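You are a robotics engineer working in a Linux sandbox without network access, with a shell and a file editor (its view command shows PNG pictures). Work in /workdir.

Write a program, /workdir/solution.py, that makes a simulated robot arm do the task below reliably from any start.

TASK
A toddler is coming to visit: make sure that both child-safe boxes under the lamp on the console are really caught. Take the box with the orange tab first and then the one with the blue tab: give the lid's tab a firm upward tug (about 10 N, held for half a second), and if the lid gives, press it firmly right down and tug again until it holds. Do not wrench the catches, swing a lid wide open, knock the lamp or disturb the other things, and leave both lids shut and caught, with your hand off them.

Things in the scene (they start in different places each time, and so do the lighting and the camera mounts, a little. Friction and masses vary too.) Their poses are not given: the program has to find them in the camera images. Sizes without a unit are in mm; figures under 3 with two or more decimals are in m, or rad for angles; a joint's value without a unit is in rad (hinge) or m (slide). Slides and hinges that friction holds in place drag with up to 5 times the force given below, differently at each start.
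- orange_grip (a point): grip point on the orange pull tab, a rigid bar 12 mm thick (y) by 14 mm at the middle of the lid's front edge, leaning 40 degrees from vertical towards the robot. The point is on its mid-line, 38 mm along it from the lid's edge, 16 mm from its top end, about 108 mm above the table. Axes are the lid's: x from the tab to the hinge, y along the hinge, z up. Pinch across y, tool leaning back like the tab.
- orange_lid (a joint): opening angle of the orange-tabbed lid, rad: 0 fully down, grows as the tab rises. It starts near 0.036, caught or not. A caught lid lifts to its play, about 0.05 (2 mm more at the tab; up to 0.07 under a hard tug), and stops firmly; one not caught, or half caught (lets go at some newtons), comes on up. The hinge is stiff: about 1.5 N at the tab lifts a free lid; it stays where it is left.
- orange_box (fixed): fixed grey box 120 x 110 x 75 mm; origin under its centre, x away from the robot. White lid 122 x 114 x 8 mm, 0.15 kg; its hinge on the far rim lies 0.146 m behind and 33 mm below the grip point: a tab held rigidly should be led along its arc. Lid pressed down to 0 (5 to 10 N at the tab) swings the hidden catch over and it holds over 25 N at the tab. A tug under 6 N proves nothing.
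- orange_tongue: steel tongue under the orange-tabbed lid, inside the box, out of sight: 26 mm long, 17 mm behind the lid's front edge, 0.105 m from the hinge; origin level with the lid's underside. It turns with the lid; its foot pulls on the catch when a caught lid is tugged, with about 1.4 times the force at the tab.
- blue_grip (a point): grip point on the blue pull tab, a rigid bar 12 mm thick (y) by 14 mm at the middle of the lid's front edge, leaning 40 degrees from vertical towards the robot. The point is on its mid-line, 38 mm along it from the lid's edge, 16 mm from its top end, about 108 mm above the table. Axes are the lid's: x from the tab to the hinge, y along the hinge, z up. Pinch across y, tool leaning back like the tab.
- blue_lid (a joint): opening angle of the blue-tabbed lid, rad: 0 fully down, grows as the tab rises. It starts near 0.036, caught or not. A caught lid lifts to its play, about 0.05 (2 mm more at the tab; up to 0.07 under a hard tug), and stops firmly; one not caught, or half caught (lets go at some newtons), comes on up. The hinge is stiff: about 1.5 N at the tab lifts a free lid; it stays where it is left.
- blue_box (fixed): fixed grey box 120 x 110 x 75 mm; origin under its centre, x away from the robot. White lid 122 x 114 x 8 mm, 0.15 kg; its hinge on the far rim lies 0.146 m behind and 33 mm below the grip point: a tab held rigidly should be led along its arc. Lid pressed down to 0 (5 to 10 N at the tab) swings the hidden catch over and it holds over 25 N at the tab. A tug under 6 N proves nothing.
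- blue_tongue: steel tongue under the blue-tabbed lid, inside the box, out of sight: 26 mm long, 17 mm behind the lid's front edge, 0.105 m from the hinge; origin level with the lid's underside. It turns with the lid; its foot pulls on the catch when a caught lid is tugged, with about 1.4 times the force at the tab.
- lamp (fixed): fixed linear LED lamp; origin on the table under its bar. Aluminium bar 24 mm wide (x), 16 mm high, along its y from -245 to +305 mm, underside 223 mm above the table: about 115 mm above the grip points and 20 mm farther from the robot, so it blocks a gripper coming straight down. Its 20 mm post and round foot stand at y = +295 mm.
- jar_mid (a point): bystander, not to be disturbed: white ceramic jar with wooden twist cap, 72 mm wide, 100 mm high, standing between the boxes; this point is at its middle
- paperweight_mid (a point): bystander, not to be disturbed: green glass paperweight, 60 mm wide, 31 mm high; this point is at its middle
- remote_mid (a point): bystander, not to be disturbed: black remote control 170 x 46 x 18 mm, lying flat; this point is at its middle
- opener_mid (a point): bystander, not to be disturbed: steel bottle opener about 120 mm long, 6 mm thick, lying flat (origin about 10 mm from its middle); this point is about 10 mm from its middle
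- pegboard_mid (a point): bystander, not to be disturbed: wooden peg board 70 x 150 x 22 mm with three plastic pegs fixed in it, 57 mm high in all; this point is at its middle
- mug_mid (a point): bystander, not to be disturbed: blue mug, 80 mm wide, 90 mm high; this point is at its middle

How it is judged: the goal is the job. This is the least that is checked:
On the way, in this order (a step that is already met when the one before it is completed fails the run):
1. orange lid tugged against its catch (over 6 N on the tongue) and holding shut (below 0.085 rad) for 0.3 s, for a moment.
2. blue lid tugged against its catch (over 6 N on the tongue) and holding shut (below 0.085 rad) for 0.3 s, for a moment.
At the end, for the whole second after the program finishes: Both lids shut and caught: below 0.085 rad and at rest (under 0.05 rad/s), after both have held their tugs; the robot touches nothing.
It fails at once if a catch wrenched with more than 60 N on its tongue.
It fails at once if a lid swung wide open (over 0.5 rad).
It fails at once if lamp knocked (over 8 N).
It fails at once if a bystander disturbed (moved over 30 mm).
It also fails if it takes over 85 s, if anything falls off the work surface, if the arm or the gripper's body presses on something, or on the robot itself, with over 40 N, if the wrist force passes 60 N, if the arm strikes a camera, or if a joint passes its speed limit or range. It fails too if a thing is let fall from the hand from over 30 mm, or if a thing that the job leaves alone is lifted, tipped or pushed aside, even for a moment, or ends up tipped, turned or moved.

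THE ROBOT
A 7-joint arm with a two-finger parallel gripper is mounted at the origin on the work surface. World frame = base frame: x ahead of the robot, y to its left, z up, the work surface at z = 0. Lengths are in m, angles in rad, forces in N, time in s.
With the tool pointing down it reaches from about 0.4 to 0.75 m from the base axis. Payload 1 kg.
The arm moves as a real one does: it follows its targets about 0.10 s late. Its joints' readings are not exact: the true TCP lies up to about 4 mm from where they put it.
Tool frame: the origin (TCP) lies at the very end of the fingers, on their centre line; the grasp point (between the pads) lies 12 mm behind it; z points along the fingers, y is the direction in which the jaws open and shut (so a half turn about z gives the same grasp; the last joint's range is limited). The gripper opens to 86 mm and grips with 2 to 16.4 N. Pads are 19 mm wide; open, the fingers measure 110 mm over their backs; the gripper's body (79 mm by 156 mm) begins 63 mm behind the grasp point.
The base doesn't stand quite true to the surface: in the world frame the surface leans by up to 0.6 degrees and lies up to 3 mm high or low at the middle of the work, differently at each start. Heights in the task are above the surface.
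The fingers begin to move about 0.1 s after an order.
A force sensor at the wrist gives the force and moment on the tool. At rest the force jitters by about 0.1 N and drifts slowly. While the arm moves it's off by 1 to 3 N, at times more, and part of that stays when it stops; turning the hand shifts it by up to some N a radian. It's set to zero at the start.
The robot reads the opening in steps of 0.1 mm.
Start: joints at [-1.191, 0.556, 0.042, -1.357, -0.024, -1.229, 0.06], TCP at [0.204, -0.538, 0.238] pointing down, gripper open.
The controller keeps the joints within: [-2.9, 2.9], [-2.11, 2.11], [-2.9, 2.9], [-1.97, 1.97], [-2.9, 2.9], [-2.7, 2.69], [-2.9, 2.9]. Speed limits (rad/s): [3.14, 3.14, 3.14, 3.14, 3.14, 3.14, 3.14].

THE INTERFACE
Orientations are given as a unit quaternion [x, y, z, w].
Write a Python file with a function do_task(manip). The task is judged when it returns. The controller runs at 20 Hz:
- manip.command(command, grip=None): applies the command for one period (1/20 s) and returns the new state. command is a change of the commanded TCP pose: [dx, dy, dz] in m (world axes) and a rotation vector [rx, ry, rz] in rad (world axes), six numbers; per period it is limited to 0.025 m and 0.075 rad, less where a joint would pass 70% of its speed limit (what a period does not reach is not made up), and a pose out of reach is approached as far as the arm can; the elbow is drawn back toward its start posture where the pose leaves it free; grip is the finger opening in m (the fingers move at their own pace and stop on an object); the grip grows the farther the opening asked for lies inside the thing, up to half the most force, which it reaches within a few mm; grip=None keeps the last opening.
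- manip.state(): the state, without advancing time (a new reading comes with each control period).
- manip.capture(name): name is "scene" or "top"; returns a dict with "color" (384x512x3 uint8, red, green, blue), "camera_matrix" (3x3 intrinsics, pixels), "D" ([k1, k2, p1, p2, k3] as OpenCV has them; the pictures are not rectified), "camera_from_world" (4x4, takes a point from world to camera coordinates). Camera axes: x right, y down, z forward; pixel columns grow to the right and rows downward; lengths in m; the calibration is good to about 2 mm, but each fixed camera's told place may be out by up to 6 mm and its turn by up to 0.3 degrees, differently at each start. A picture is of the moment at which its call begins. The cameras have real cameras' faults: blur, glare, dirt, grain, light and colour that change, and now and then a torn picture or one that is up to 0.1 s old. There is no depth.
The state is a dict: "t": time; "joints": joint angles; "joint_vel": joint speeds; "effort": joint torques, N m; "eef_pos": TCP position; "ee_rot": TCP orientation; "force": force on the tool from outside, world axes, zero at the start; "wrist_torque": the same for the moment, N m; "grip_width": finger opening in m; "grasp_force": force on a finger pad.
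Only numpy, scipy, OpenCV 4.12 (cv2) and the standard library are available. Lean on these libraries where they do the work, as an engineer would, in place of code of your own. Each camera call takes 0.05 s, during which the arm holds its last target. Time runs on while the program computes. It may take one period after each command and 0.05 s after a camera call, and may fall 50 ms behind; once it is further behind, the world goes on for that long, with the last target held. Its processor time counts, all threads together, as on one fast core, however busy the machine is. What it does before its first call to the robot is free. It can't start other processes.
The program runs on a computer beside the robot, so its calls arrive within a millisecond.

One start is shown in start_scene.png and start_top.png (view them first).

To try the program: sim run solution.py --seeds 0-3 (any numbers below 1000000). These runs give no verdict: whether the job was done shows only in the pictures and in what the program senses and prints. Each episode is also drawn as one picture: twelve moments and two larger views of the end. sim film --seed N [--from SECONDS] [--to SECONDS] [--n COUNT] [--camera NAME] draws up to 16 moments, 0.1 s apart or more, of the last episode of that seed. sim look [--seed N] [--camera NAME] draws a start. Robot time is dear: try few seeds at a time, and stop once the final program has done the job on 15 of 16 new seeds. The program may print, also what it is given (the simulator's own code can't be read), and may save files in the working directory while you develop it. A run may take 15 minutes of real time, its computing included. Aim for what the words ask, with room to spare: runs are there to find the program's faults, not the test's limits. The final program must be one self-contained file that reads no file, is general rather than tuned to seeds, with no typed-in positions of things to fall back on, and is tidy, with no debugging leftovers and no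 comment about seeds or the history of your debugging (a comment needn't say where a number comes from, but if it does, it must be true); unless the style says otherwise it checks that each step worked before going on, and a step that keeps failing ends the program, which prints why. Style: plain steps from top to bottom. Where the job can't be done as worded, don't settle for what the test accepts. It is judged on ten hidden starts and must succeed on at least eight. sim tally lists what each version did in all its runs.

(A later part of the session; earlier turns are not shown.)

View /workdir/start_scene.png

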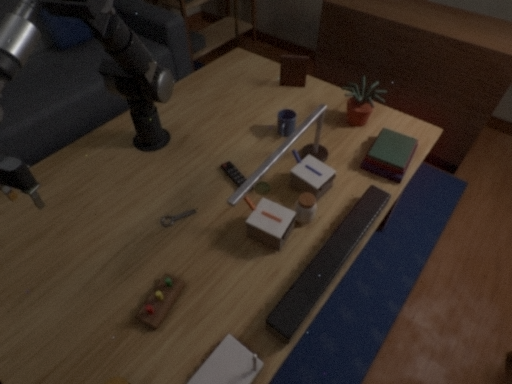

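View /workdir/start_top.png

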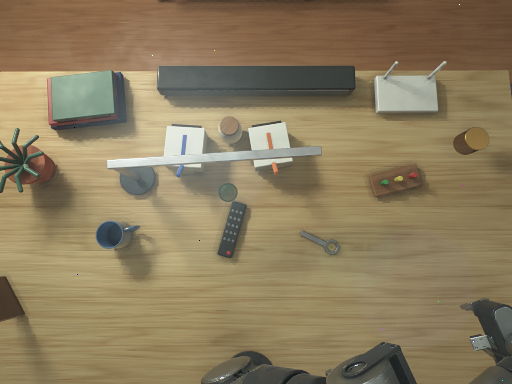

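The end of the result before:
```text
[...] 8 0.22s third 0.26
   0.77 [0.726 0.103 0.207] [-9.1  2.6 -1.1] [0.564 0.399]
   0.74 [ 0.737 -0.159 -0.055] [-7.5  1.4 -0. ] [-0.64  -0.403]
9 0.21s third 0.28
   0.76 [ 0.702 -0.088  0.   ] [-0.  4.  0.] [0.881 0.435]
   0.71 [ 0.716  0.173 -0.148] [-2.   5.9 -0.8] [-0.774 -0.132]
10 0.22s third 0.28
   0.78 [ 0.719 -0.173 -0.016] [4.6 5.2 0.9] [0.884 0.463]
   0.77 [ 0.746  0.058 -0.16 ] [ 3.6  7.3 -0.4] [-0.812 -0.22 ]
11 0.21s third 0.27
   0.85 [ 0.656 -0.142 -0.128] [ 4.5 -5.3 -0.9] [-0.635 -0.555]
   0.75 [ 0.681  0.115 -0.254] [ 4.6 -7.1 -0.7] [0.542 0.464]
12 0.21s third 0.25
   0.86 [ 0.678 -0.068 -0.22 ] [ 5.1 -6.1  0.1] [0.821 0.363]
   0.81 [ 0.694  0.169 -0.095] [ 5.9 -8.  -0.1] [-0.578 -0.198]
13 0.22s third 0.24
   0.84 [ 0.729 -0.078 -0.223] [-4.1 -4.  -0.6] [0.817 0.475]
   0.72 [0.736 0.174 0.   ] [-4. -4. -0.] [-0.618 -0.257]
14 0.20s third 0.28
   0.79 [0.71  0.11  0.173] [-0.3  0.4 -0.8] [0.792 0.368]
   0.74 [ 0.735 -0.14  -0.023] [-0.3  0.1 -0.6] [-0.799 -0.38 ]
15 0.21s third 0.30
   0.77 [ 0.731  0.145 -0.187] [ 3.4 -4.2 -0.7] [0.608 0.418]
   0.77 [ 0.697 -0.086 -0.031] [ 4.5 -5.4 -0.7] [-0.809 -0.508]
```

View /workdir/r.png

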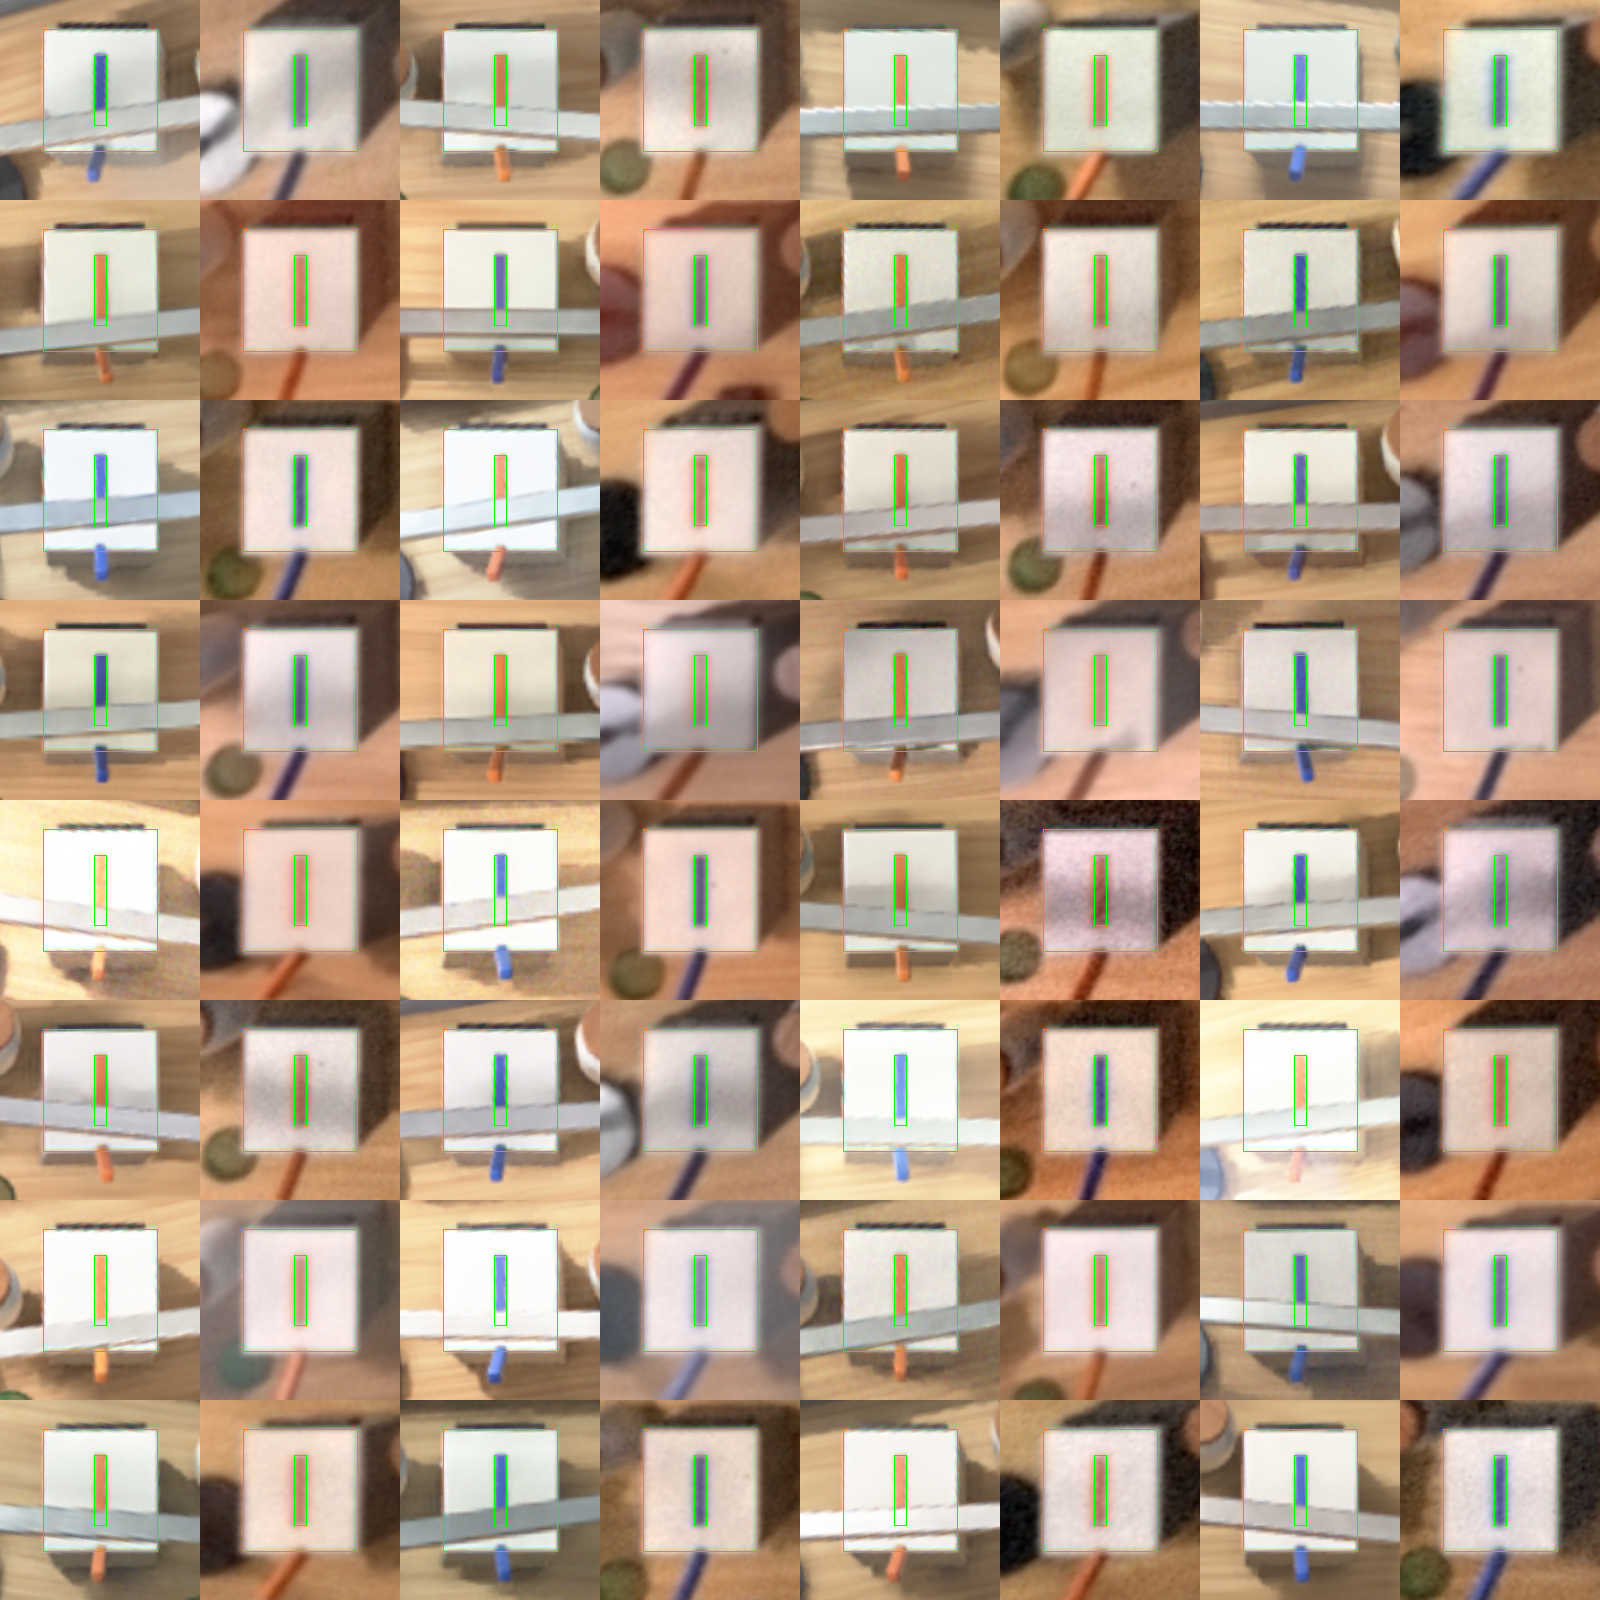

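```bash
cd /workdir; mkdir -p logs; cat vis.py > e1.py; cat >> e1.py <<'E'

import pickle,time
def do_task(manip):
    np.set_printoptions(precision=2,suppress=True,linewidth=200)
    L,_=find_lids(manip)
    L=sorted(L[:2],key=lambda l:-sum(l[2]))
    def move(p,R,v=.25,grip=None):
        s=manip.state(); d=np.r_[p-s['eef_pos'],(R*Rotation.from_quat(s['ee_rot']).inv()).as_rotvec()]
        n=int(max(np.linalg.norm(d[:3])/v,np.linalg.norm(d[3:])/.7,.3)*20)
        for w in np.diff((1-np.cos(np.linspace(0,np.pi,n+1)))/2): manip.command(d*w,grip)
        for i in range(8): s=manip.command(np.zeros(6))
        print('move err',(s['eef_pos']-p)*1000,(R*Rotation.from_quat(s['ee_rot']).inv()).as_rotvec()*57,s['joints'],s['force'])
    for m,p,w in L:
        x,y,yaw=np.mean(p,0); B=Rotation.from_euler('z',yaw)
        g=np.array([x,y,0])+B.apply([-.085,0,.113])
        R=B*Rotation.from_euler('y',-40,degrees=True)*Rotation.from_euler('x',np.pi)
        z=R.apply([0,0,1])
        move(g-.09*z,R,grip=.05); move(g-.03*z,R,.08); move(g+.014*z,R,.05);move(g+.014*z,R,.05)
        s0=manip.state(); c=np.zeros(3)
        def st(d,grip=None,tag=''):
            c[:]+=d
            s=manip.command(np.r_[B.apply(d),0,0,0],grip)
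            f=B.inv().apply(s['force']-s0['force']); q=B.inv().apply(s['eef_pos']-s0['eef_pos'])
            print(tag,'%.2f'%s['t'],c*1000,q*1000,f,'%.1f %.1f'%(s['grip_width']*1000,s['grasp_force']))
            return f,q
        for i in range(20): st(np.zeros(3),0.,'close')
        u=np.array([.25,0,.968])
        for i in range(50):
            f,q=st(u*.0005,tag='up')
            if f@u>10 or q@u>.012: break
        for i in range(10): st(u*0,tag='hold')
        for i in range(70):
            f,q=st(-u*.0007,tag='dn')
            if f@u<-10: break
        for i in range(8): st(u*0,tag='hold')
        for i in range(12): manip.command(np.zeros(6),.05)
        move(g-.09*z,R,.1)
E
sim run e1.py --seeds 2; ls pics
```

```text
seed 2: ran (27.58 s, 0.18 s of it while the program computed)
  peaks (forces smoothed over 0.04 s; joint_speed as a share of its limit): {'wrist_N': 17.26, 'joint_speed': 0.67}
  printed:
    move err [-2.04 -6.98  9.22] [0.02 0.78 0.45] [ 0.19  0.5  -0.61 -1.97  1.51 -0.28 -1.39] [-0.23 -0.05  1.12]
    move err [-0.91 -1.88 -0.65] [ 0.11 -0.1   0.16] [ 0.11  0.65 -0.56 -1.91  1.81 -0.32 -1.68] [ 0.22 -0.15  1.16]
    move err [0.67 0.13 0.49] [-0.06  0.11  0.03] [ 0.11  0.79 -0.61 -1.84  1.93 -0.4  -1.74] [-0.92  0.7   1.65]
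    move err [ 0.19  1.53 -0.23] [ 0.   -0.04 -0.14] [ 0.13  0.8  -0.63 -1.84  1.93 -0.41 -1.73] [-0.38  0.15  1.22]
    close 6.33 [0. 0. 0.] [-0.01 -0.   -0.  ] [ 0.26 -0.12 -0.03] 50.0 0.0
    close 6.38 [0. 0. 0.] [-0.02 -0.01 -0.01] [ 0.09 -0.07  0.12] 50.0 0.0
    close 6.43 [0. 0. 0.] [-0.02 -0.02 -0.01] [ 0.29 -0.2   0.2 ] 46.1 0.0
    close 6.48 [0. 0. 0.] [-0.03 -0.03 -0.02] [ 0.18 -0.12  0.11] 38.7 0.0
    close 6.53 [0. 0. 0.] [-0.03 -0.03 -0.02] [ 0.44 -0.04  0.1 ] 30.3 0.0
    close 6.58 [0. 0. 0.] [-0.04 -0.39 -0.04] [0.85 0.53 0.24] 21.4 3.1
    close 6.63 [0. 0. 0.] [-0.02 -5.04  0.26] [ 2.88 -6.95 -3.11] 12.5 3.2
    close 6.68 [0. 0. 0.] [ 0.04 -5.26  0.45] [ 2.7  -3.34 -2.88] 12.1 8.2
    close 6.73 [0. 0. 0.] [ 0.03 -5.11  0.46] [ 4.68 -7.22 -3.25] 12.2 8.3
    close 6.78 [0. 0. 0.] [ 0.06 -5.25  0.47] [ 2.62 -3.79 -1.18] 12.1 8.2
    close 6.83 [0. 0. 0.] [ 0.05 -5.17  0.47] [ 3.64 -5.38 -1.73] 12.2 8.2
    close 6.88 [0. 0. 0.] [ 0.04 -5.19  0.47] [ 3.86 -5.15 -1.7 ] 12.1 8.2
    close 6.93 [0. 0. 0.] [ 0.05 -5.21  0.47] [ 3.36 -4.4  -1.36] 12.1 8.2
    close 6.98 [0. 0. 0.] [ 0.05 -5.19  0.47] [ 3.21 -5.12 -1.78] 12.2 8.2
    close 7.03 [0. 0. 0.] [ 0.05 -5.22  0.47] [ 2.46 -4.22 -1.47] 12.1 8.2
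    close 7.08 [0. 0. 0.] [ 0.05 -5.2   0.47] [ 2.42 -4.5  -1.23] 12.1 8.2
    close 7.13 [0. 0. 0.] [ 0.05 -5.21  0.47] [ 2.63 -4.8  -1.43] 12.1 8.2
    close 7.18 [0. 0. 0.] [ 0.05 -5.21  0.47] [ 2.47 -4.67 -1.3 ] 12.1 8.2
    close 7.23 [0. 0. 0.] [ 0.05 -5.2   0.47] [ 2.77 -4.93 -1.4 ] 12.1 8.2
    close 7.28 [0. 0. 0.] [ 0.05 -5.2   0.47] [ 2.43 -4.76 -1.55] 12.1 8.2
    up 7.33 [0.12 0.   0.48] [ 0.05 -5.21  0.47] [ 2.69 -4.54 -1.62] 12.1 8.2
    up 7.38 [0.25 0.   0.97] [ 0.05 -5.2   0.47] [ 3.07 -4.74 -1.8 ] 12.1 8.2
    up 7.43 [0.38 0.   1.45] [ 0.04 -5.2   0.46] [ 2.92 -4.87 -1.65] 12.1 8.2
    up 7.48 [0.5  0.   1.94] [ 0.04 -5.2   0.46] [ 2.87 -4.6  -1.88] 12.1 8.2
    up 7.53 [0.62 0.   2.42] [ 0.03 -5.2   0.45] [ 3.16 -4.83 -1.6 ] 12.1 8.2
    up 7.58 [0.75 0.   2.9 ] [ 0.03 -5.21  0.44] [ 2.96 -4.14 -1.59] 12.1 8.2
    up 7.63 [0.88 0.   3.39] [ 0.02 -5.22  0.43] [ 2.66 -4.2  -1.6 ] 12.1 8.2
    up 7.68 [1.   0.   3.87] [ 0.02 -5.24  0.42] [ 2.59 -4.08 -1.19] 12.1 8.2
    up 7.73 [1.13 0.   4.36] [ 0.01 -5.25  0.44] [ 3.49 -3.64 -2.88] 12.1 8.2
    up 7.78 [1.25 0.   4.84] [ 0.18 -5.25  1.07] [ 3.33 -3.64 -3.61] 12.1 8.2
    up 7.83 [1.38 0.   5.32] [ 0.39 -5.28  1.89] [ 6.66 -4.66 -7.33] 12.1 8.2
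    up 7.88 [1.5  0.   5.81] [ 0.37 -5.27  1.9 ] [ 7.07 -4.79 -8.03] 12.1 8.2
    up 7.93 [1.63 0.   6.29] [ 0.38 -5.26  1.97] [ 8.07 -5.07 -9.43] 12.1 8.3
    up 7.98 [1.75 0.   6.78] [ 0.39 -5.26  2.04] [  9.33  -5.04 -11.34] 12.1 8.3
    up 8.03 [1.88 0.   7.26] [ 0.39 -5.26  2.1 ] [  9.91  -5.2  -12.11] 12.2 8.3
    up 8.08 [2.   0.   7.74] [ 0.37 -5.33  2.35] [  9.68  -5.15 -12.45] 12.2 8.3
    up 8.13 [2.13 0.   8.23] [ 0.28 -5.33  2.59] [  9.71  -5.44 -12.8 ] 12.2 8.2
    up 8.18 [2.25 0.   8.71] [ 0.18 -5.34  2.84] [  9.74  -5.93 -12.95] 12.2 8.2
    up 8.23 [2.38 0.   9.2 ] [ 0.62 -5.3   4.17] [ 6.09 -4.72 -6.04] 12.2 8.2
    up 8.28 [2.5  0.   9.68] [ 1.27 -5.31  6.2 ] [ 4.5  -4.54 -4.09] 12.1 8.2
    up 8.33 [ 2.63  0.   10.16] [ 1.46 -5.32  6.84] [ 5.16 -4.37 -5.09] 12.1 8.2
    up 8.38 [ 2.75  0.   10.65] [ 1.58 -5.32  7.21] [ 5.52 -4.64 -5.06] 12.1 8.2
    up 8.43 [ 2.88  0.   11.13] [ 1.77 -5.32  7.8 ] [ 5.89 -4.8  -5.18] 12.1 8.2
    up 8.48 [ 3.    0.   11.62] [ 1.93 -5.32  8.32] [ 6.23 -4.67 -5.22] 12.1 8.2
    up 8.53 [ 3.13  0.   12.1 ] [ 2.09 -5.32  8.79] [ 6.02 -4.33 -5.04] 12.1 8.2
    up 8.58 [ 3.25  0.   12.58] [ 2.25 -5.32  9.3 ] [ 6.29 -4.84 -5.95] 12.1 8.2
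    up 8.63 [ 3.38  0.   13.07] [ 2.42 -5.32  9.82] [ 6.27 -4.95 -5.44] 12.1 8.2
    up 8.68 [ 3.5   0.   13.55] [ 2.62 -5.3  10.39] [ 6.24 -4.49 -4.98] 12.1 8.2
    up 8.73 [ 3.63  0.   14.04] [ 2.82 -5.27 10.98] [ 6.57 -4.67 -5.71] 12.1 8.2
    up 8.78 [ 3.75  0.   14.52] [ 3.   -5.27 11.5 ] [ 6.09 -4.76 -5.28] 12.1 8.2
    up 8.83 [ 3.88  0.   15.  ] [ 3.18 -5.27 11.99] [ 6.46 -5.13 -4.87] 12.1 8.2
    hold 8.88 [ 3.88  0.   15.  ] [ 3.35 -5.27 12.5 ] [ 6.42 -4.74 -5.16] 12.1 8.2
    hold 8.93 [ 3.88  0.   15.  ] [ 3.51 -5.27 12.92] [ 6.56 -4.38 -5.11] 12.1 8.2
    hold 8.98 [ 3.88  0.   15.  ] [ 3.55 -5.27 13.04] [ 6.61 -4.56 -5.15] 12.1 8.2
    hold 9.03 [ 3.88  0.   15.  ] [ 3.55 -5.27 13.04] [ 6.31 -4.48 -5.45] 12.1 8.2
    hold 9.08 [ 3.88  0.   15.  ] [ 3.55 -5.27 13.03] [ 6.63 -4.29 -5.18] 12.1 8.2
    hold 9.13 [ 3.88  0.   15.  ] [ 3.55 -5.27 13.03] [ 6.54 -4.51 -5.23] 12.1 8.2
    hold 9.18 [ 3.88  0.   15.  ] [ 3.55 -5.27 13.03] [ 6.65 -4.5  -5.19] 12.1 8.2
    hold 9.23 [ 3.88  0.   15.  ] [ 3.55 -5.27 13.03] [ 6.58 -4.62 -4.97] 12.1 8.2
    hold 9.28 [ 3.88  0.   15.  ] [ 3.55 -5.27 13.03] [ 6.72 -4.63 -5.19] 12.1 8.2
    hold 9.33 [ 3.88  0.   15.  ] [ 3.55 -5.27 13.03] [ 6.43 -4.61 -5.3 ] 12.1 8.2
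    dn 9.38 [ 3.7   0.   14.33] [ 3.55 -5.27 13.03] [ 6.4  -4.8  -5.04] 12.1 8.2
    dn 9.43 [ 3.53  0.   13.65] [ 3.55 -5.27 13.03] [ 6.53 -4.06 -5.05] 12.1 8.2
    dn 9.48 [ 3.35  0.   12.97] [ 3.56 -5.27 13.04] [ 5.68 -4.39 -5.03] 12.1 8.2
    dn 9.53 [ 3.18  0.   12.29] [ 3.59 -5.27 13.07] [ 4.38 -4.68 -4.25] 12.1 8.2
    dn 9.58 [ 3.    0.   11.62] [ 3.65 -5.26 13.16] [ 2.83 -4.88 -3.98] 12.1 8.2
    dn 9.63 [ 2.83  0.   10.94] [ 3.74 -5.25 13.31] [ 0.58 -5.23 -2.99] 12.1 8.2
    dn 9.68 [ 2.65  0.   10.26] [ 3.79 -5.23 13.4 ] [ 0.06 -5.36 -2.51] 12.1 8.2
    dn 9.73 [2.48 0.   9.58] [ 3.82 -5.22 13.4 ] [-1.27 -6.04 -0.81] 12.1 8.2
    dn 9.78 [2.3  0.   8.91] [ 3.75 -5.21 13.17] [-2.39 -6.24  0.41] 12.1 8.2
    dn 9.83 [2.13 0.   8.23] [ 3.46 -5.2  12.38] [-2.33 -6.31  0.53] 12.1 8.2
    dn 9.88 [1.95 0.   7.55] [ 3.24 -5.21 11.78] [-3.11 -5.81  0.93] 12.1 8.2
    dn 9.93 [1.78 0.   6.87] [ 3.08 -5.22 11.32] [-3.7  -6.38  1.56] 12.1 8.2
    dn 9.98 [1.6 0.  6.2] [ 2.89 -5.25 10.75] [-4.75 -5.86  2.83] 12.1 8.2
    dn 10.03 [1.43 0.   5.52] [ 2.69 -5.28 10.2 ] [-5.18 -5.33  3.67] 12.1 8.2
    dn 10.08 [1.25 0.   4.84] [ 2.46 -5.3   9.53] [-5.06 -5.54  3.48] 12.1 8.1
    dn 10.13 [1.08 0.   4.16] [ 2.19 -5.3   8.77] [-5.14 -5.74  3.29] 12.1 8.1
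    dn 10.18 [0.9  0.   3.48] [ 1.96 -5.3   8.03] [-5.62 -5.97  3.21] 12.1 8.1
    dn 10.23 [0.73 0.   2.81] [ 1.72 -5.29  7.3 ] [-5.8  -5.78  3.45] 12.1 8.1
    dn 10.28 [0.55 0.   2.13] [ 1.48 -5.29  6.54] [-5.37 -5.17  3.25] 12.1 8.1
    dn 10.33 [0.38 0.   1.45] [ 1.26 -5.29  5.78] [-5.36 -5.14  3.13] 12.1 8.2
    dn 10.38 [0.2  0.   0.77] [ 1.03 -5.28  5.03] [-6.29 -4.63  3.58] 12.1 8.2
    dn 10.43 [0.03 0.   0.1 ] [ 0.78 -5.24  4.22] [-5.87 -5.11  3.32] 12.1 8.2
    dn 10.48 [-0.15  0.   -0.58] [ 0.54 -5.21  3.42] [-5.72 -5.31  2.46] 12.1 8.2
    dn 10.53 [-0.32  0.   -1.26] [ 0.34 -5.21  2.71] [-5.66 -4.97  2.44] 12.1 8.2
    dn 10.58 [-0.5   0.   -1.94] [ 0.14 -5.2   2.01] [-5.08 -5.42  2.54] 12.1 8.2
    dn 10.63 [-0.67  0.   -2.61] [-0.06 -5.2   1.28] [-5.61 -5.25  1.76] 12.1 8.2
    dn 10.68 [-0.85  0.   -3.29] [-0.24 -5.2   0.57] [-5.57 -4.8   2.33] 12.1 8.2
    dn 10.73 [-1.02  0.   -3.97] [-0.43 -5.19 -0.13] [-5.64 -4.88  2.69] 12.1 8.2
    dn 10.78 [-1.2   0.   -4.65] [-0.6  -5.19 -0.8 ] [-6.32 -5.02  4.16] 12.1 8.2
    dn 10.83 [-1.37  0.   -5.32] [-0.62 -5.19 -0.94] [-7.34 -4.99  5.73] 12.1 8.2
    dn 10.88 [-1.55  0.   -6.  ] [-0.65 -5.19 -1.14] [-8.88 -5.07  7.9 ] 12.1 8.2
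    dn 10.93 [-1.72  0.   -6.68] [-0.7  -5.2  -1.37] [-8.94 -4.64  8.65] 12.1 8.2
    dn 10.98 [-1.9   0.   -7.36] [-0.82 -5.2  -1.91] [-8.56 -4.25  8.33] 12.1 8.2
    dn 11.03 [-2.07  0.   -8.03] [-0.99 -5.19 -2.64] [-8.03 -4.84  7.9 ] 12.1 8.2
    dn 11.08 [-2.25  0.   -8.71] [-1.15 -5.19 -3.38] [-8.6  -4.84  8.47] 12.1 8.2
    dn 11.13 [-2.42  0.   -9.39] [-1.29 -5.18 -4.03] [-8.52 -4.51  8.02] 12.1 8.2
    dn 11.18 [ -2.6    0.   -10.07] [-1.43 -5.18 -4.7 ] [-7.84 -4.71  7.94] 12.1 8.2
    dn 11.23 [ -2.77   0.   -10.74] [-1.46 -5.18 -5.07] [-10.48  -4.24  11.18] 12.1 8.2
    dn 11.28 [ -2.95   0.   -11.42] [-1.44 -5.18 -5.1 ] [-11.5   -3.88  13.38] 12.1 8.2
    dn 11.33 [ -3.12   0.   -12.1 ] [-1.26 -5.17 -5.37] [-10.45  -4.35  12.02] 12.1 8.2
    dn 11.38 [ -3.3    0.   -12.78] [-1.03 -5.17 -5.73] [-9.48 -4.79 12.35] 12.1 8.2
    dn 11.43 [ -3.47   0.   -13.46] [-0.84 -5.16 -6.06] [-9.21 -3.87 13.09] 12.1 8.2
    dn 11.48 [ -3.65   0.   -14.13] [-0.65 -5.16 -6.42] [-8.79 -4.44 13.12] 12.1 8.2
    dn 11.53 [ -3.82   0.   -14.81] [-0.45 -5.15 -6.8 ] [-8.26 -4.64 13.03] 12.1 8.2
    dn 11.58 [ -4.     0.   -15.49] [-0.28 -5.15 -7.19] [-7.71 -4.71 12.73] 12.1 8.2
    dn 11.63 [ -4.17   0.   -16.17] [-0.12 -5.14 -7.59] [-8.03 -4.47 13.16] 12.1 8.2
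    dn 11.68 [ -4.35   0.   -16.84] [ 0.03 -5.14 -8.02] [-7.53 -5.03 13.28] 12.1 8.2
    dn 11.73 [ -4.52   0.   -17.52] [ 0.17 -5.13 -8.45] [-6.84 -4.69 13.83] 12.1 8.2
    dn 11.78 [ -4.7   0.  -18.2] [ 0.29 -5.12 -8.89] [-6.28 -4.8  14.23] 12.1 8.2
    dn 11.83 [ -4.87   0.   -18.88] [ 0.42 -5.12 -9.34] [-5.7  -5.22 14.41] 12.1 8.2
    dn 11.88 [ -5.05   0.   -19.55] [ 0.53 -5.12 -9.8 ] [-5.59 -5.17 14.26] 12.1 8.2
    dn 11.93 [ -5.22   0.   -20.23] [  0.63  -5.11 -10.28] [-5.31 -4.79 14.66] 12.1 8.2
    dn 11.98 [ -5.4    0.   -20.91] [  0.72  -5.11 -10.76] [-5.4  -4.89 14.72] 12.1 8.2
    dn 12.03 [ -5.57   0.   -21.59] [  0.8   -5.1  -11.26] [-4.68 -5.15 14.54] 12.1 8.2
    dn 12.08 [ -5.75   0.   -22.26] [  0.86  -5.09 -11.77] [-4.6  -4.87 14.47] 12.1 8.2
    dn 12.13 [ -5.92   0.   -22.94] [  0.91  -5.09 -12.29] [-4.11 -4.97 13.8 ] 12.1 8.2
    dn 12.18 [ -6.1    0.   -23.62] [  0.95  -5.08 -12.81] [-3.62 -4.94 14.39] 12.1 8.2
    dn 12.23 [ -6.27   0.   -24.3 ] [  0.99  -5.08 -13.35] [-2.73 -5.54 14.56] 12.1 8.2
    dn 12.28 [ -6.45   0.   -24.97] [  1.02  -5.07 -13.9 ] [-3.18 -5.59 14.7 ] 12.1 8.2
    dn 12.33 [ -6.62   0.   -25.65] [  1.04  -5.07 -14.44] [-2.82 -5.26 14.43] 12.1 8.2
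    dn 12.38 [ -6.8    0.   -26.33] [  1.06  -5.06 -15.  ] [-3.15 -5.38 14.69] 12.1 8.2
    dn 12.43 [ -6.97   0.   -27.01] [  1.06  -5.05 -15.56] [-2.99 -5.61 14.87] 12.1 8.2
    dn 12.48 [ -7.15   0.   -27.68] [  1.04  -5.04 -16.13] [-2.42 -5.86 14.56] 12.1 8.2
    dn 12.53 [ -7.32   0.   -28.36] [  1.02  -5.04 -16.71] [-2.3  -5.79 14.12] 12.1 8.2
    dn 12.58 [ -7.5    0.   -29.04] [  0.99  -5.03 -17.29] [-2.02 -5.9  14.26] 12.1 8.2
    dn 12.63 [ -7.67   0.   -29.72] [  0.97  -5.02 -17.88] [-1.67 -6.23 14.77] 12.1 8.2
    dn 12.68 [ -7.85   0.   -30.4 ] [  0.94  -5.02 -18.47] [-2.04 -5.82 15.08] 12.1 8.2
    dn 12.73 [ -8.02   0.   -31.07] [  0.9   -5.01 -19.06] [-1.44 -5.85 14.75] 12.1 8.2
    dn 12.78 [ -8.2    0.   -31.75] [  0.85  -5.01 -19.66] [-1.5  -5.31 14.85] 12.1 8.2
    dn 12.83 [ -8.37   0.   -32.43] [  0.79  -5.   -20.27] [-1.71 -5.26 15.14] 12.1 8.2
    hold 12.88 [ -8.37   0.   -32.43] [  0.72  -4.99 -20.9 ] [-1.47 -5.41 14.86] 12.1 8.2
    hold 12.93 [ -8.37   0.   -32.43] [  0.65  -4.98 -21.43] [-1.17 -6.18 14.56] 12.1 8.2
    hold 12.98 [ -8.37   0.   -32.43] [  0.64  -4.99 -21.56] [-0.79 -6.04 14.12] 12.1 8.2
    hold 13.03 [ -8.37   0.   -32.43] [  0.64  -4.99 -21.55] [-0.2  -5.89 13.93] 12.1 8.2
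    hold 13.08 [ -8.37   0.   -32.43] [  0.65  -4.99 -21.55] [-0.34 -5.93 13.87] 12.1 8.2
    hold 13.13 [ -8.37   0.   -32.43] [  0.65  -4.99 -21.55] [-0.84 -5.79 14.4 ] 12.1 8.2
    hold 13.18 [ -8.37   0.   -32.43] [  0.66  -4.99 -21.55] [-0.85 -6.05 14.16] 12.1 8.2
    hold 13.23 [ -8.37   0.   -32.43] [  0.66  -4.99 -21.55] [-0.98 -5.78 14.35] 12.1 8.2
    move err [-1.19 -0.28 -0.36] [-0.09 -0.02  0.16] [ 0.33  0.62 -0.82 -1.94  1.62 -0.41 -1.42] [-0.21 -0.03  1.62]
    move err [-0.25 -0.07 -0.17] [ 0.23 -0.04 -0.07] [ 1.07  0.96 -1.1  -1.76  1.21 -0.4  -0.33] [-0.62 -0.52  1.28]
    move err [3.29 1.97 2.21] [-0.21  0.32 -0.16] [ 0.89  0.92 -0.83 -1.72  1.09 -0.21 -0.29] [-0.12 -0.23  1.59]
    move err [-0.6  -0.85 -2.7 ] [ 0.19 -0.2   0.04] [ 0.77  0.92 -0.65 -1.71  0.87 -0.08 -0.13] [-0.15  0.11  1.3 ]
    move err [-1.73 -1.37  0.9 ] [-0.12 -0.06  0.17] [ 0.76  0.9  -0.63 -1.73  0.76 -0.06 -0.03] [-0.36  0.14  0.98]
    close 20.03 [0. 0. 0.] [-0.01 -0.01  0.01] [ 0.09 -0.09  0.33] 50.0 0.0
    close 20.08 [0. 0. 0.] [-0.01 -0.01  0.02] [ 0.16  0.11 -0.03] 50.0 0.0
    close 20.13 [0. 0. 0.] [-0.01 -0.    0.02] [ 0.03  0.12 -0.08] 46.1 0.0
    close 20.18 [0. 0. 0.] [-0.01 -0.    0.03] [-0.3   0.02  0.08] 38.7 0.0
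    close 20.23 [0. 0. 0.] [-0.01 -0.    0.03] [ 0.22  0.26 -0.05] 30.3 0.0
    close 20.28 [0. 0. 0.] [-0.01 -0.01  0.04] [-0.05 -0.17 -0.36] 21.4 0.0
    close 20.33 [0. 0. 0.] [-0.16 -3.93 -0.22] [ 0.22 -6.43  1.36] 12.5 3.1
    close 20.38 [0. 0. 0.] [-0.23 -4.2  -0.39] [ 0.81 -3.01 -1.72] 12.2 8.2
    close 20.43 [0. 0. 0.] [-0.21 -4.05 -0.42] [-0.88 -5.1   1.45] 12.2 8.2
    close 20.48 [0. 0. 0.] [-0.21 -4.1  -0.42] [-1.56 -4.04  0.96] 12.2 8.2
    close 20.53 [0. 0. 0.] [-0.22 -4.03 -0.41] [-0.4  -5.63  0.13] 12.2 8.2
    close 20.58 [0. 0. 0.] [-0.22 -4.05 -0.41] [-0.37 -5.42 -0.39] 12.2 8.2
    close 20.63 [0. 0. 0.] [-0.23 -4.03 -0.41] [-0.18 -5.67 -0.27] 12.2 8.2
    close 20.68 [0. 0. 0.] [-0.23 -4.03 -0.4 ] [ 0.19 -5.75 -0.59] 12.2 8.2
    close 20.73 [0. 0. 0.] [-0.23 -4.02 -0.4 ] [ 0.08 -6.04 -1.04] 12.2 8.2
    close 20.78 [0. 0. 0.] [-0.23 -4.02 -0.4 ] [ 0.23 -6.   -0.82] 12.2 8.2
    close 20.83 [0. 0. 0.] [-0.22 -4.03 -0.41] [ 0.07 -5.82 -0.65] 12.2 8.2
    close 20.88 [0. 0. 0.] [-0.22 -4.03 -0.41] [-0.08 -5.78 -0.48] 12.2 8.2
    close 20.93 [0. 0. 0.] [-0.22 -4.03 -0.41] [ 0.22 -5.57 -0.45] 12.2 8.2
    close 20.98 [0. 0. 0.] [-0.23 -4.03 -0.41] [ 0.16 -5.98 -0.56] 12.2 8.2
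    up 21.03 [0.12 0.   0.48] [-0.23 -4.03 -0.41] [ 0.19 -5.66 -0.74] 12.2 8.2
    up 21.08 [0.25 0.   0.97] [-0.23 -4.03 -0.4 ] [ 0.91 -5.4  -1.52] 12.2 8.2
    up 21.13 [0.38 0.   1.45] [-0.24 -4.04 -0.39] [ 1.3  -5.75 -2.7 ] 12.2 8.2
    up 21.18 [0.5  0.   1.94] [-0.22 -4.04 -0.31] [ 1.13 -5.42 -2.99] 12.2 8.2
    up 21.23 [0.62 0.   2.42] [-0.14 -4.04  0.  ] [ 0.85 -5.09 -3.28] 12.2 8.2
    up 21.28 [0.75 0.   2.9 ] [-0.06 -4.04  0.31] [ 0.9  -5.28 -3.32] 12.2 8.2
    up 21.33 [0.88 0.   3.39] [ 0.01 -4.04  0.58] [ 0.94 -5.33 -2.98] 12.2 8.2
    up 21.38 [1.   0.   3.87] [ 0.09 -4.04  0.87] [ 1.4  -5.34 -3.81] 12.2 8.2
    up 21.43 [1.13 0.   4.36] [ 0.16 -4.04  1.15] [ 1.77 -5.48 -3.9 ] 12.2 8.2
    up 21.48 [1.25 0.   4.84] [ 0.24 -4.03  1.46] [ 1.72 -5.52 -3.81] 12.2 8.2
    up 21.53 [1.38 0.   5.32] [ 0.33 -4.03  1.78] [ 2.32 -5.48 -4.26] 12.2 8.2
    up 21.58 [1.5  0.   5.81] [ 0.33 -4.04  1.84] [ 2.57 -5.44 -5.26] 12.2 8.2
    up 21.63 [1.63 0.   6.29] [ 0.33 -4.03  1.89] [ 4.23 -5.43 -6.99] 12.2 8.2
    up 21.68 [1.75 0.   6.78] [ 0.33 -4.04  1.93] [ 5.1  -5.35 -7.91] 12.2 8.2
    up 21.73 [1.88 0.   7.26] [ 0.32 -4.04  1.95] [ 6.15 -5.03 -9.18] 12.2 8.2
    up 21.78 [2.   0.   7.74] [ 0.32 -4.05  1.99] [  6.95  -5.21 -10.43] 12.2 8.2
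    up 21.83 [2.13 0.   8.23] [ 0.31 -4.05  2.03] [  8.49  -5.24 -12.12] 12.2 8.2
    up 21.88 [2.25 0.   8.71] [ 0.31 -4.05  2.06] [  9.1   -5.4  -12.57] 12.2 8.2
    up 21.93 [2.38 0.   9.2 ] [ 0.27 -4.06  2.13] [  8.86  -5.08 -12.89] 12.2 8.2
    up 21.98 [2.5  0.   9.68] [ 0.15 -4.06  2.39] [  8.91  -5.36 -13.07] 12.2 8.2
    up 22.03 [ 2.63  0.   10.16] [ 0.07 -4.07  2.57] [  8.71  -5.01 -13.09] 12.2 8.2
    up 22.08 [ 2.75  0.   10.65] [-0.   -4.07  2.74] [  8.68  -4.95 -13.24] 12.2 8.2
    up 22.13 [ 2.88  0.   11.13] [-0.1  -4.07  2.97] [  8.22  -5.18 -12.94] 12.2 8.2
    up 22.18 [ 3.    0.   11.62] [-0.18 -4.08  3.18] [  7.81  -4.76 -13.11] 12.2 8.2
    up 22.23 [ 3.13  0.   12.1 ] [-0.26 -4.08  3.39] [  7.97  -5.09 -13.45] 12.2 8.2
    up 22.28 [ 3.25  0.   12.58] [-0.34 -4.08  3.61] [  7.56  -4.93 -13.14] 12.2 8.2
    up 22.33 [ 3.38  0.   13.07] [-0.41 -4.09  3.83] [  7.75  -4.87 -13.38] 12.2 8.2
    up 22.38 [ 3.5   0.   13.55] [-0.49 -4.09  4.06] [  8.06  -4.9  -13.15] 12.2 8.2
    up 22.43 [ 3.63  0.   14.04] [-0.56 -4.1   4.29] [  7.25  -5.16 -13.57] 12.2 8.2
    up 22.48 [ 3.75  0.   14.52] [-0.63 -4.1   4.53] [  7.3   -5.03 -14.  ] 12.2 8.2
    up 22.53 [ 3.88  0.   15.  ] [-0.7  -4.1   4.77] [  7.1   -5.26 -14.  ] 12.2 8.2
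    up 22.58 [ 4.    0.   15.49] [-0.77 -4.1   5.01] [  7.22  -5.28 -13.82] 12.2 8.2
    up 22.63 [ 4.13  0.   15.97] [-0.83 -4.11  5.26] [  6.63  -4.92 -13.79] 12.2 8.2
    up 22.68 [ 4.25  0.   16.46] [-0.9  -4.12  5.51] [  6.44  -4.83 -13.78] 12.2 8.2
    up 22.73 [ 4.38  0.   16.94] [-0.96 -4.12  5.76] [  6.25  -4.86 -13.67] 12.2 8.2
    up 22.78 [ 4.5   0.   17.42] [-1.01 -4.12  6.02] [  5.79  -5.24 -13.61] 12.2 8.2
    up 22.83 [ 4.63  0.   17.91] [-1.07 -4.13  6.29] [  5.7   -4.87 -14.25] 12.2 8.2
    up 22.88 [ 4.75  0.   18.39] [-1.12 -4.13  6.55] [  6.1   -4.96 -14.02] 12.2 8.2
    up 22.93 [ 4.88  0.   18.88] [-1.18 -4.13  6.82] [  6.06  -5.02 -14.12] 12.2 8.2
    up 22.98 [ 5.    0.   19.36] [-1.23 -4.14  7.1 ] [  5.71  -4.6  -14.12] 12.2 8.2
    up 23.03 [ 5.13  0.   19.84] [-1.27 -4.15  7.39] [  5.58  -4.53 -14.15] 12.2 8.2
    up 23.08 [ 5.25  0.   20.33] [-1.33 -4.16  7.78] [  5.44  -4.13 -14.48] 12.2 8.2
    up 23.13 [ 5.38  0.   20.81] [-1.36 -4.18  8.11] [  4.77  -4.18 -13.81] 12.2 8.2
    up 23.18 [ 5.5  0.  21.3] [-1.4  -4.18  8.39] [  5.36  -3.88 -13.95] 12.2 8.2
    up 23.23 [ 5.63  0.   21.78] [-1.43 -4.19  8.73] [  5.2   -3.67 -13.99] 12.2 8.2
    up 23.28 [ 5.75  0.   22.26] [-1.47 -4.19  9.11] [  4.55  -4.06 -13.83] 12.2 8.2
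    up 23.33 [ 5.88  0.   22.75] [-1.5 -4.2  9.5] [  4.85  -3.66 -13.87] 12.2 8.2
    up 23.38 [ 6.    0.   23.23] [-1.53 -4.2   9.86] [  4.48  -3.44 -13.94] 12.2 8.1
    up 23.43 [ 6.13  0.   23.72] [-1.56 -4.21 10.27] [  4.48  -3.8  -14.01] 12.2 8.1
    up 23.48 [ 6.25  0.   24.2 ] [-1.58 -4.21 10.64] [  4.21  -3.75 -13.95] 12.1 8.1
    hold 23.53 [ 6.25  0.   24.2 ] [-1.6  -4.21 10.99] [  4.41  -3.82 -14.  ] 12.1 8.1
    hold 23.58 [ 6.25  0.   24.2 ] [-1.61 -4.21 11.27] [  4.12  -4.04 -13.82] 12.1 8.1
    hold 23.63 [ 6.25  0.   24.2 ] [-1.61 -4.22 11.4 ] [  3.55  -3.89 -13.9 ] 12.1 8.1
    hold 23.68 [ 6.25  0.   24.2 ] [-1.61 -4.22 11.49] [  3.52  -3.55 -13.95] 12.1 8.1
    hold 23.73 [ 6.25  0.   24.2 ] [-1.6  -4.23 11.59] [  3.31  -3.39 -14.02] 12.1 8.1
    hold 23.78 [ 6.25  0.   24.2 ] [-1.6  -4.23 11.68] [  2.87  -3.72 -13.9 ] 12.1 8.1
    hold 23.83 [ 6.25  0.   24.2 ] [-1.58 -4.22 11.97] [  2.98  -3.99 -14.09] 12.1 8.1
    hold 23.88 [ 6.25  0.   24.2 ] [-1.48 -4.23 12.89] [  1.99  -3.7  -14.28] 12.1 8.1
    hold 23.93 [ 6.25  0.   24.2 ] [-1.26 -4.23 14.12] [  0.21  -4.66 -14.68] 12.1 8.1
    hold 23.98 [ 6.25  0.   24.2 ] [-0.98 -4.22 15.22] [ -0.69  -4.56 -14.4 ] 12.1 8.1
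    dn 24.03 [ 6.08  0.   23.52] [-0.69 -4.22 16.2 ] [ -1.24  -4.66 -14.43] 11.9 8.1
    hold 24.08 [ 6.08  0.   23.52] [-0.4  -4.21 16.95] [ -2.07  -4.97 -13.39] 11.9 8.1
    hold 24.13 [ 6.08  0.   23.52] [-0.3 -4.2 17.2] [ -2.48  -5.22 -13.18] 11.9 8.1
    hold 24.18 [ 6.08  0.   23.52] [-0.3  -4.2  17.22] [ -2.3   -5.05 -13.71] 11.9 8.1
    hold 24.23 [ 6.08  0.   23.52] [-0.29 -4.2  17.23] [ -2.37  -5.39 -14.  ] 11.9 8.1
    hold 24.28 [ 6.08  0.   23.52] [-0.29 -4.2  17.24] [ -2.68  -5.38 -14.56] 11.9 8.1
    hold 24.33 [ 6.08  0.   23.52] [-0.28 -4.2  17.25] [ -2.7   -5.29 -14.68] 11.9 8.1
    hold 24.38 [ 6.08  0.   23.52] [-0.28 -4.21 17.26] [ -2.82  -5.22 -15.01] 11.9 8.1
    hold 24.43 [ 6.08  0.   23.52] [-0.27 -4.21 17.27] [ -2.97  -5.27 -15.45] 11.9 8.1
    move err [-3.19 -0.36 -6.4 ] [ 0.1  -0.72  0.05] [ 0.99  0.77 -0.77 -1.87  0.37 -0.14  0.41] [-0.32  0.02  0.79]
seed 2 drawn, picture: /workdir/pics/film_17_2.png
1 run
film_17_2.png
```

View /workdir/pics/film_17_2.png

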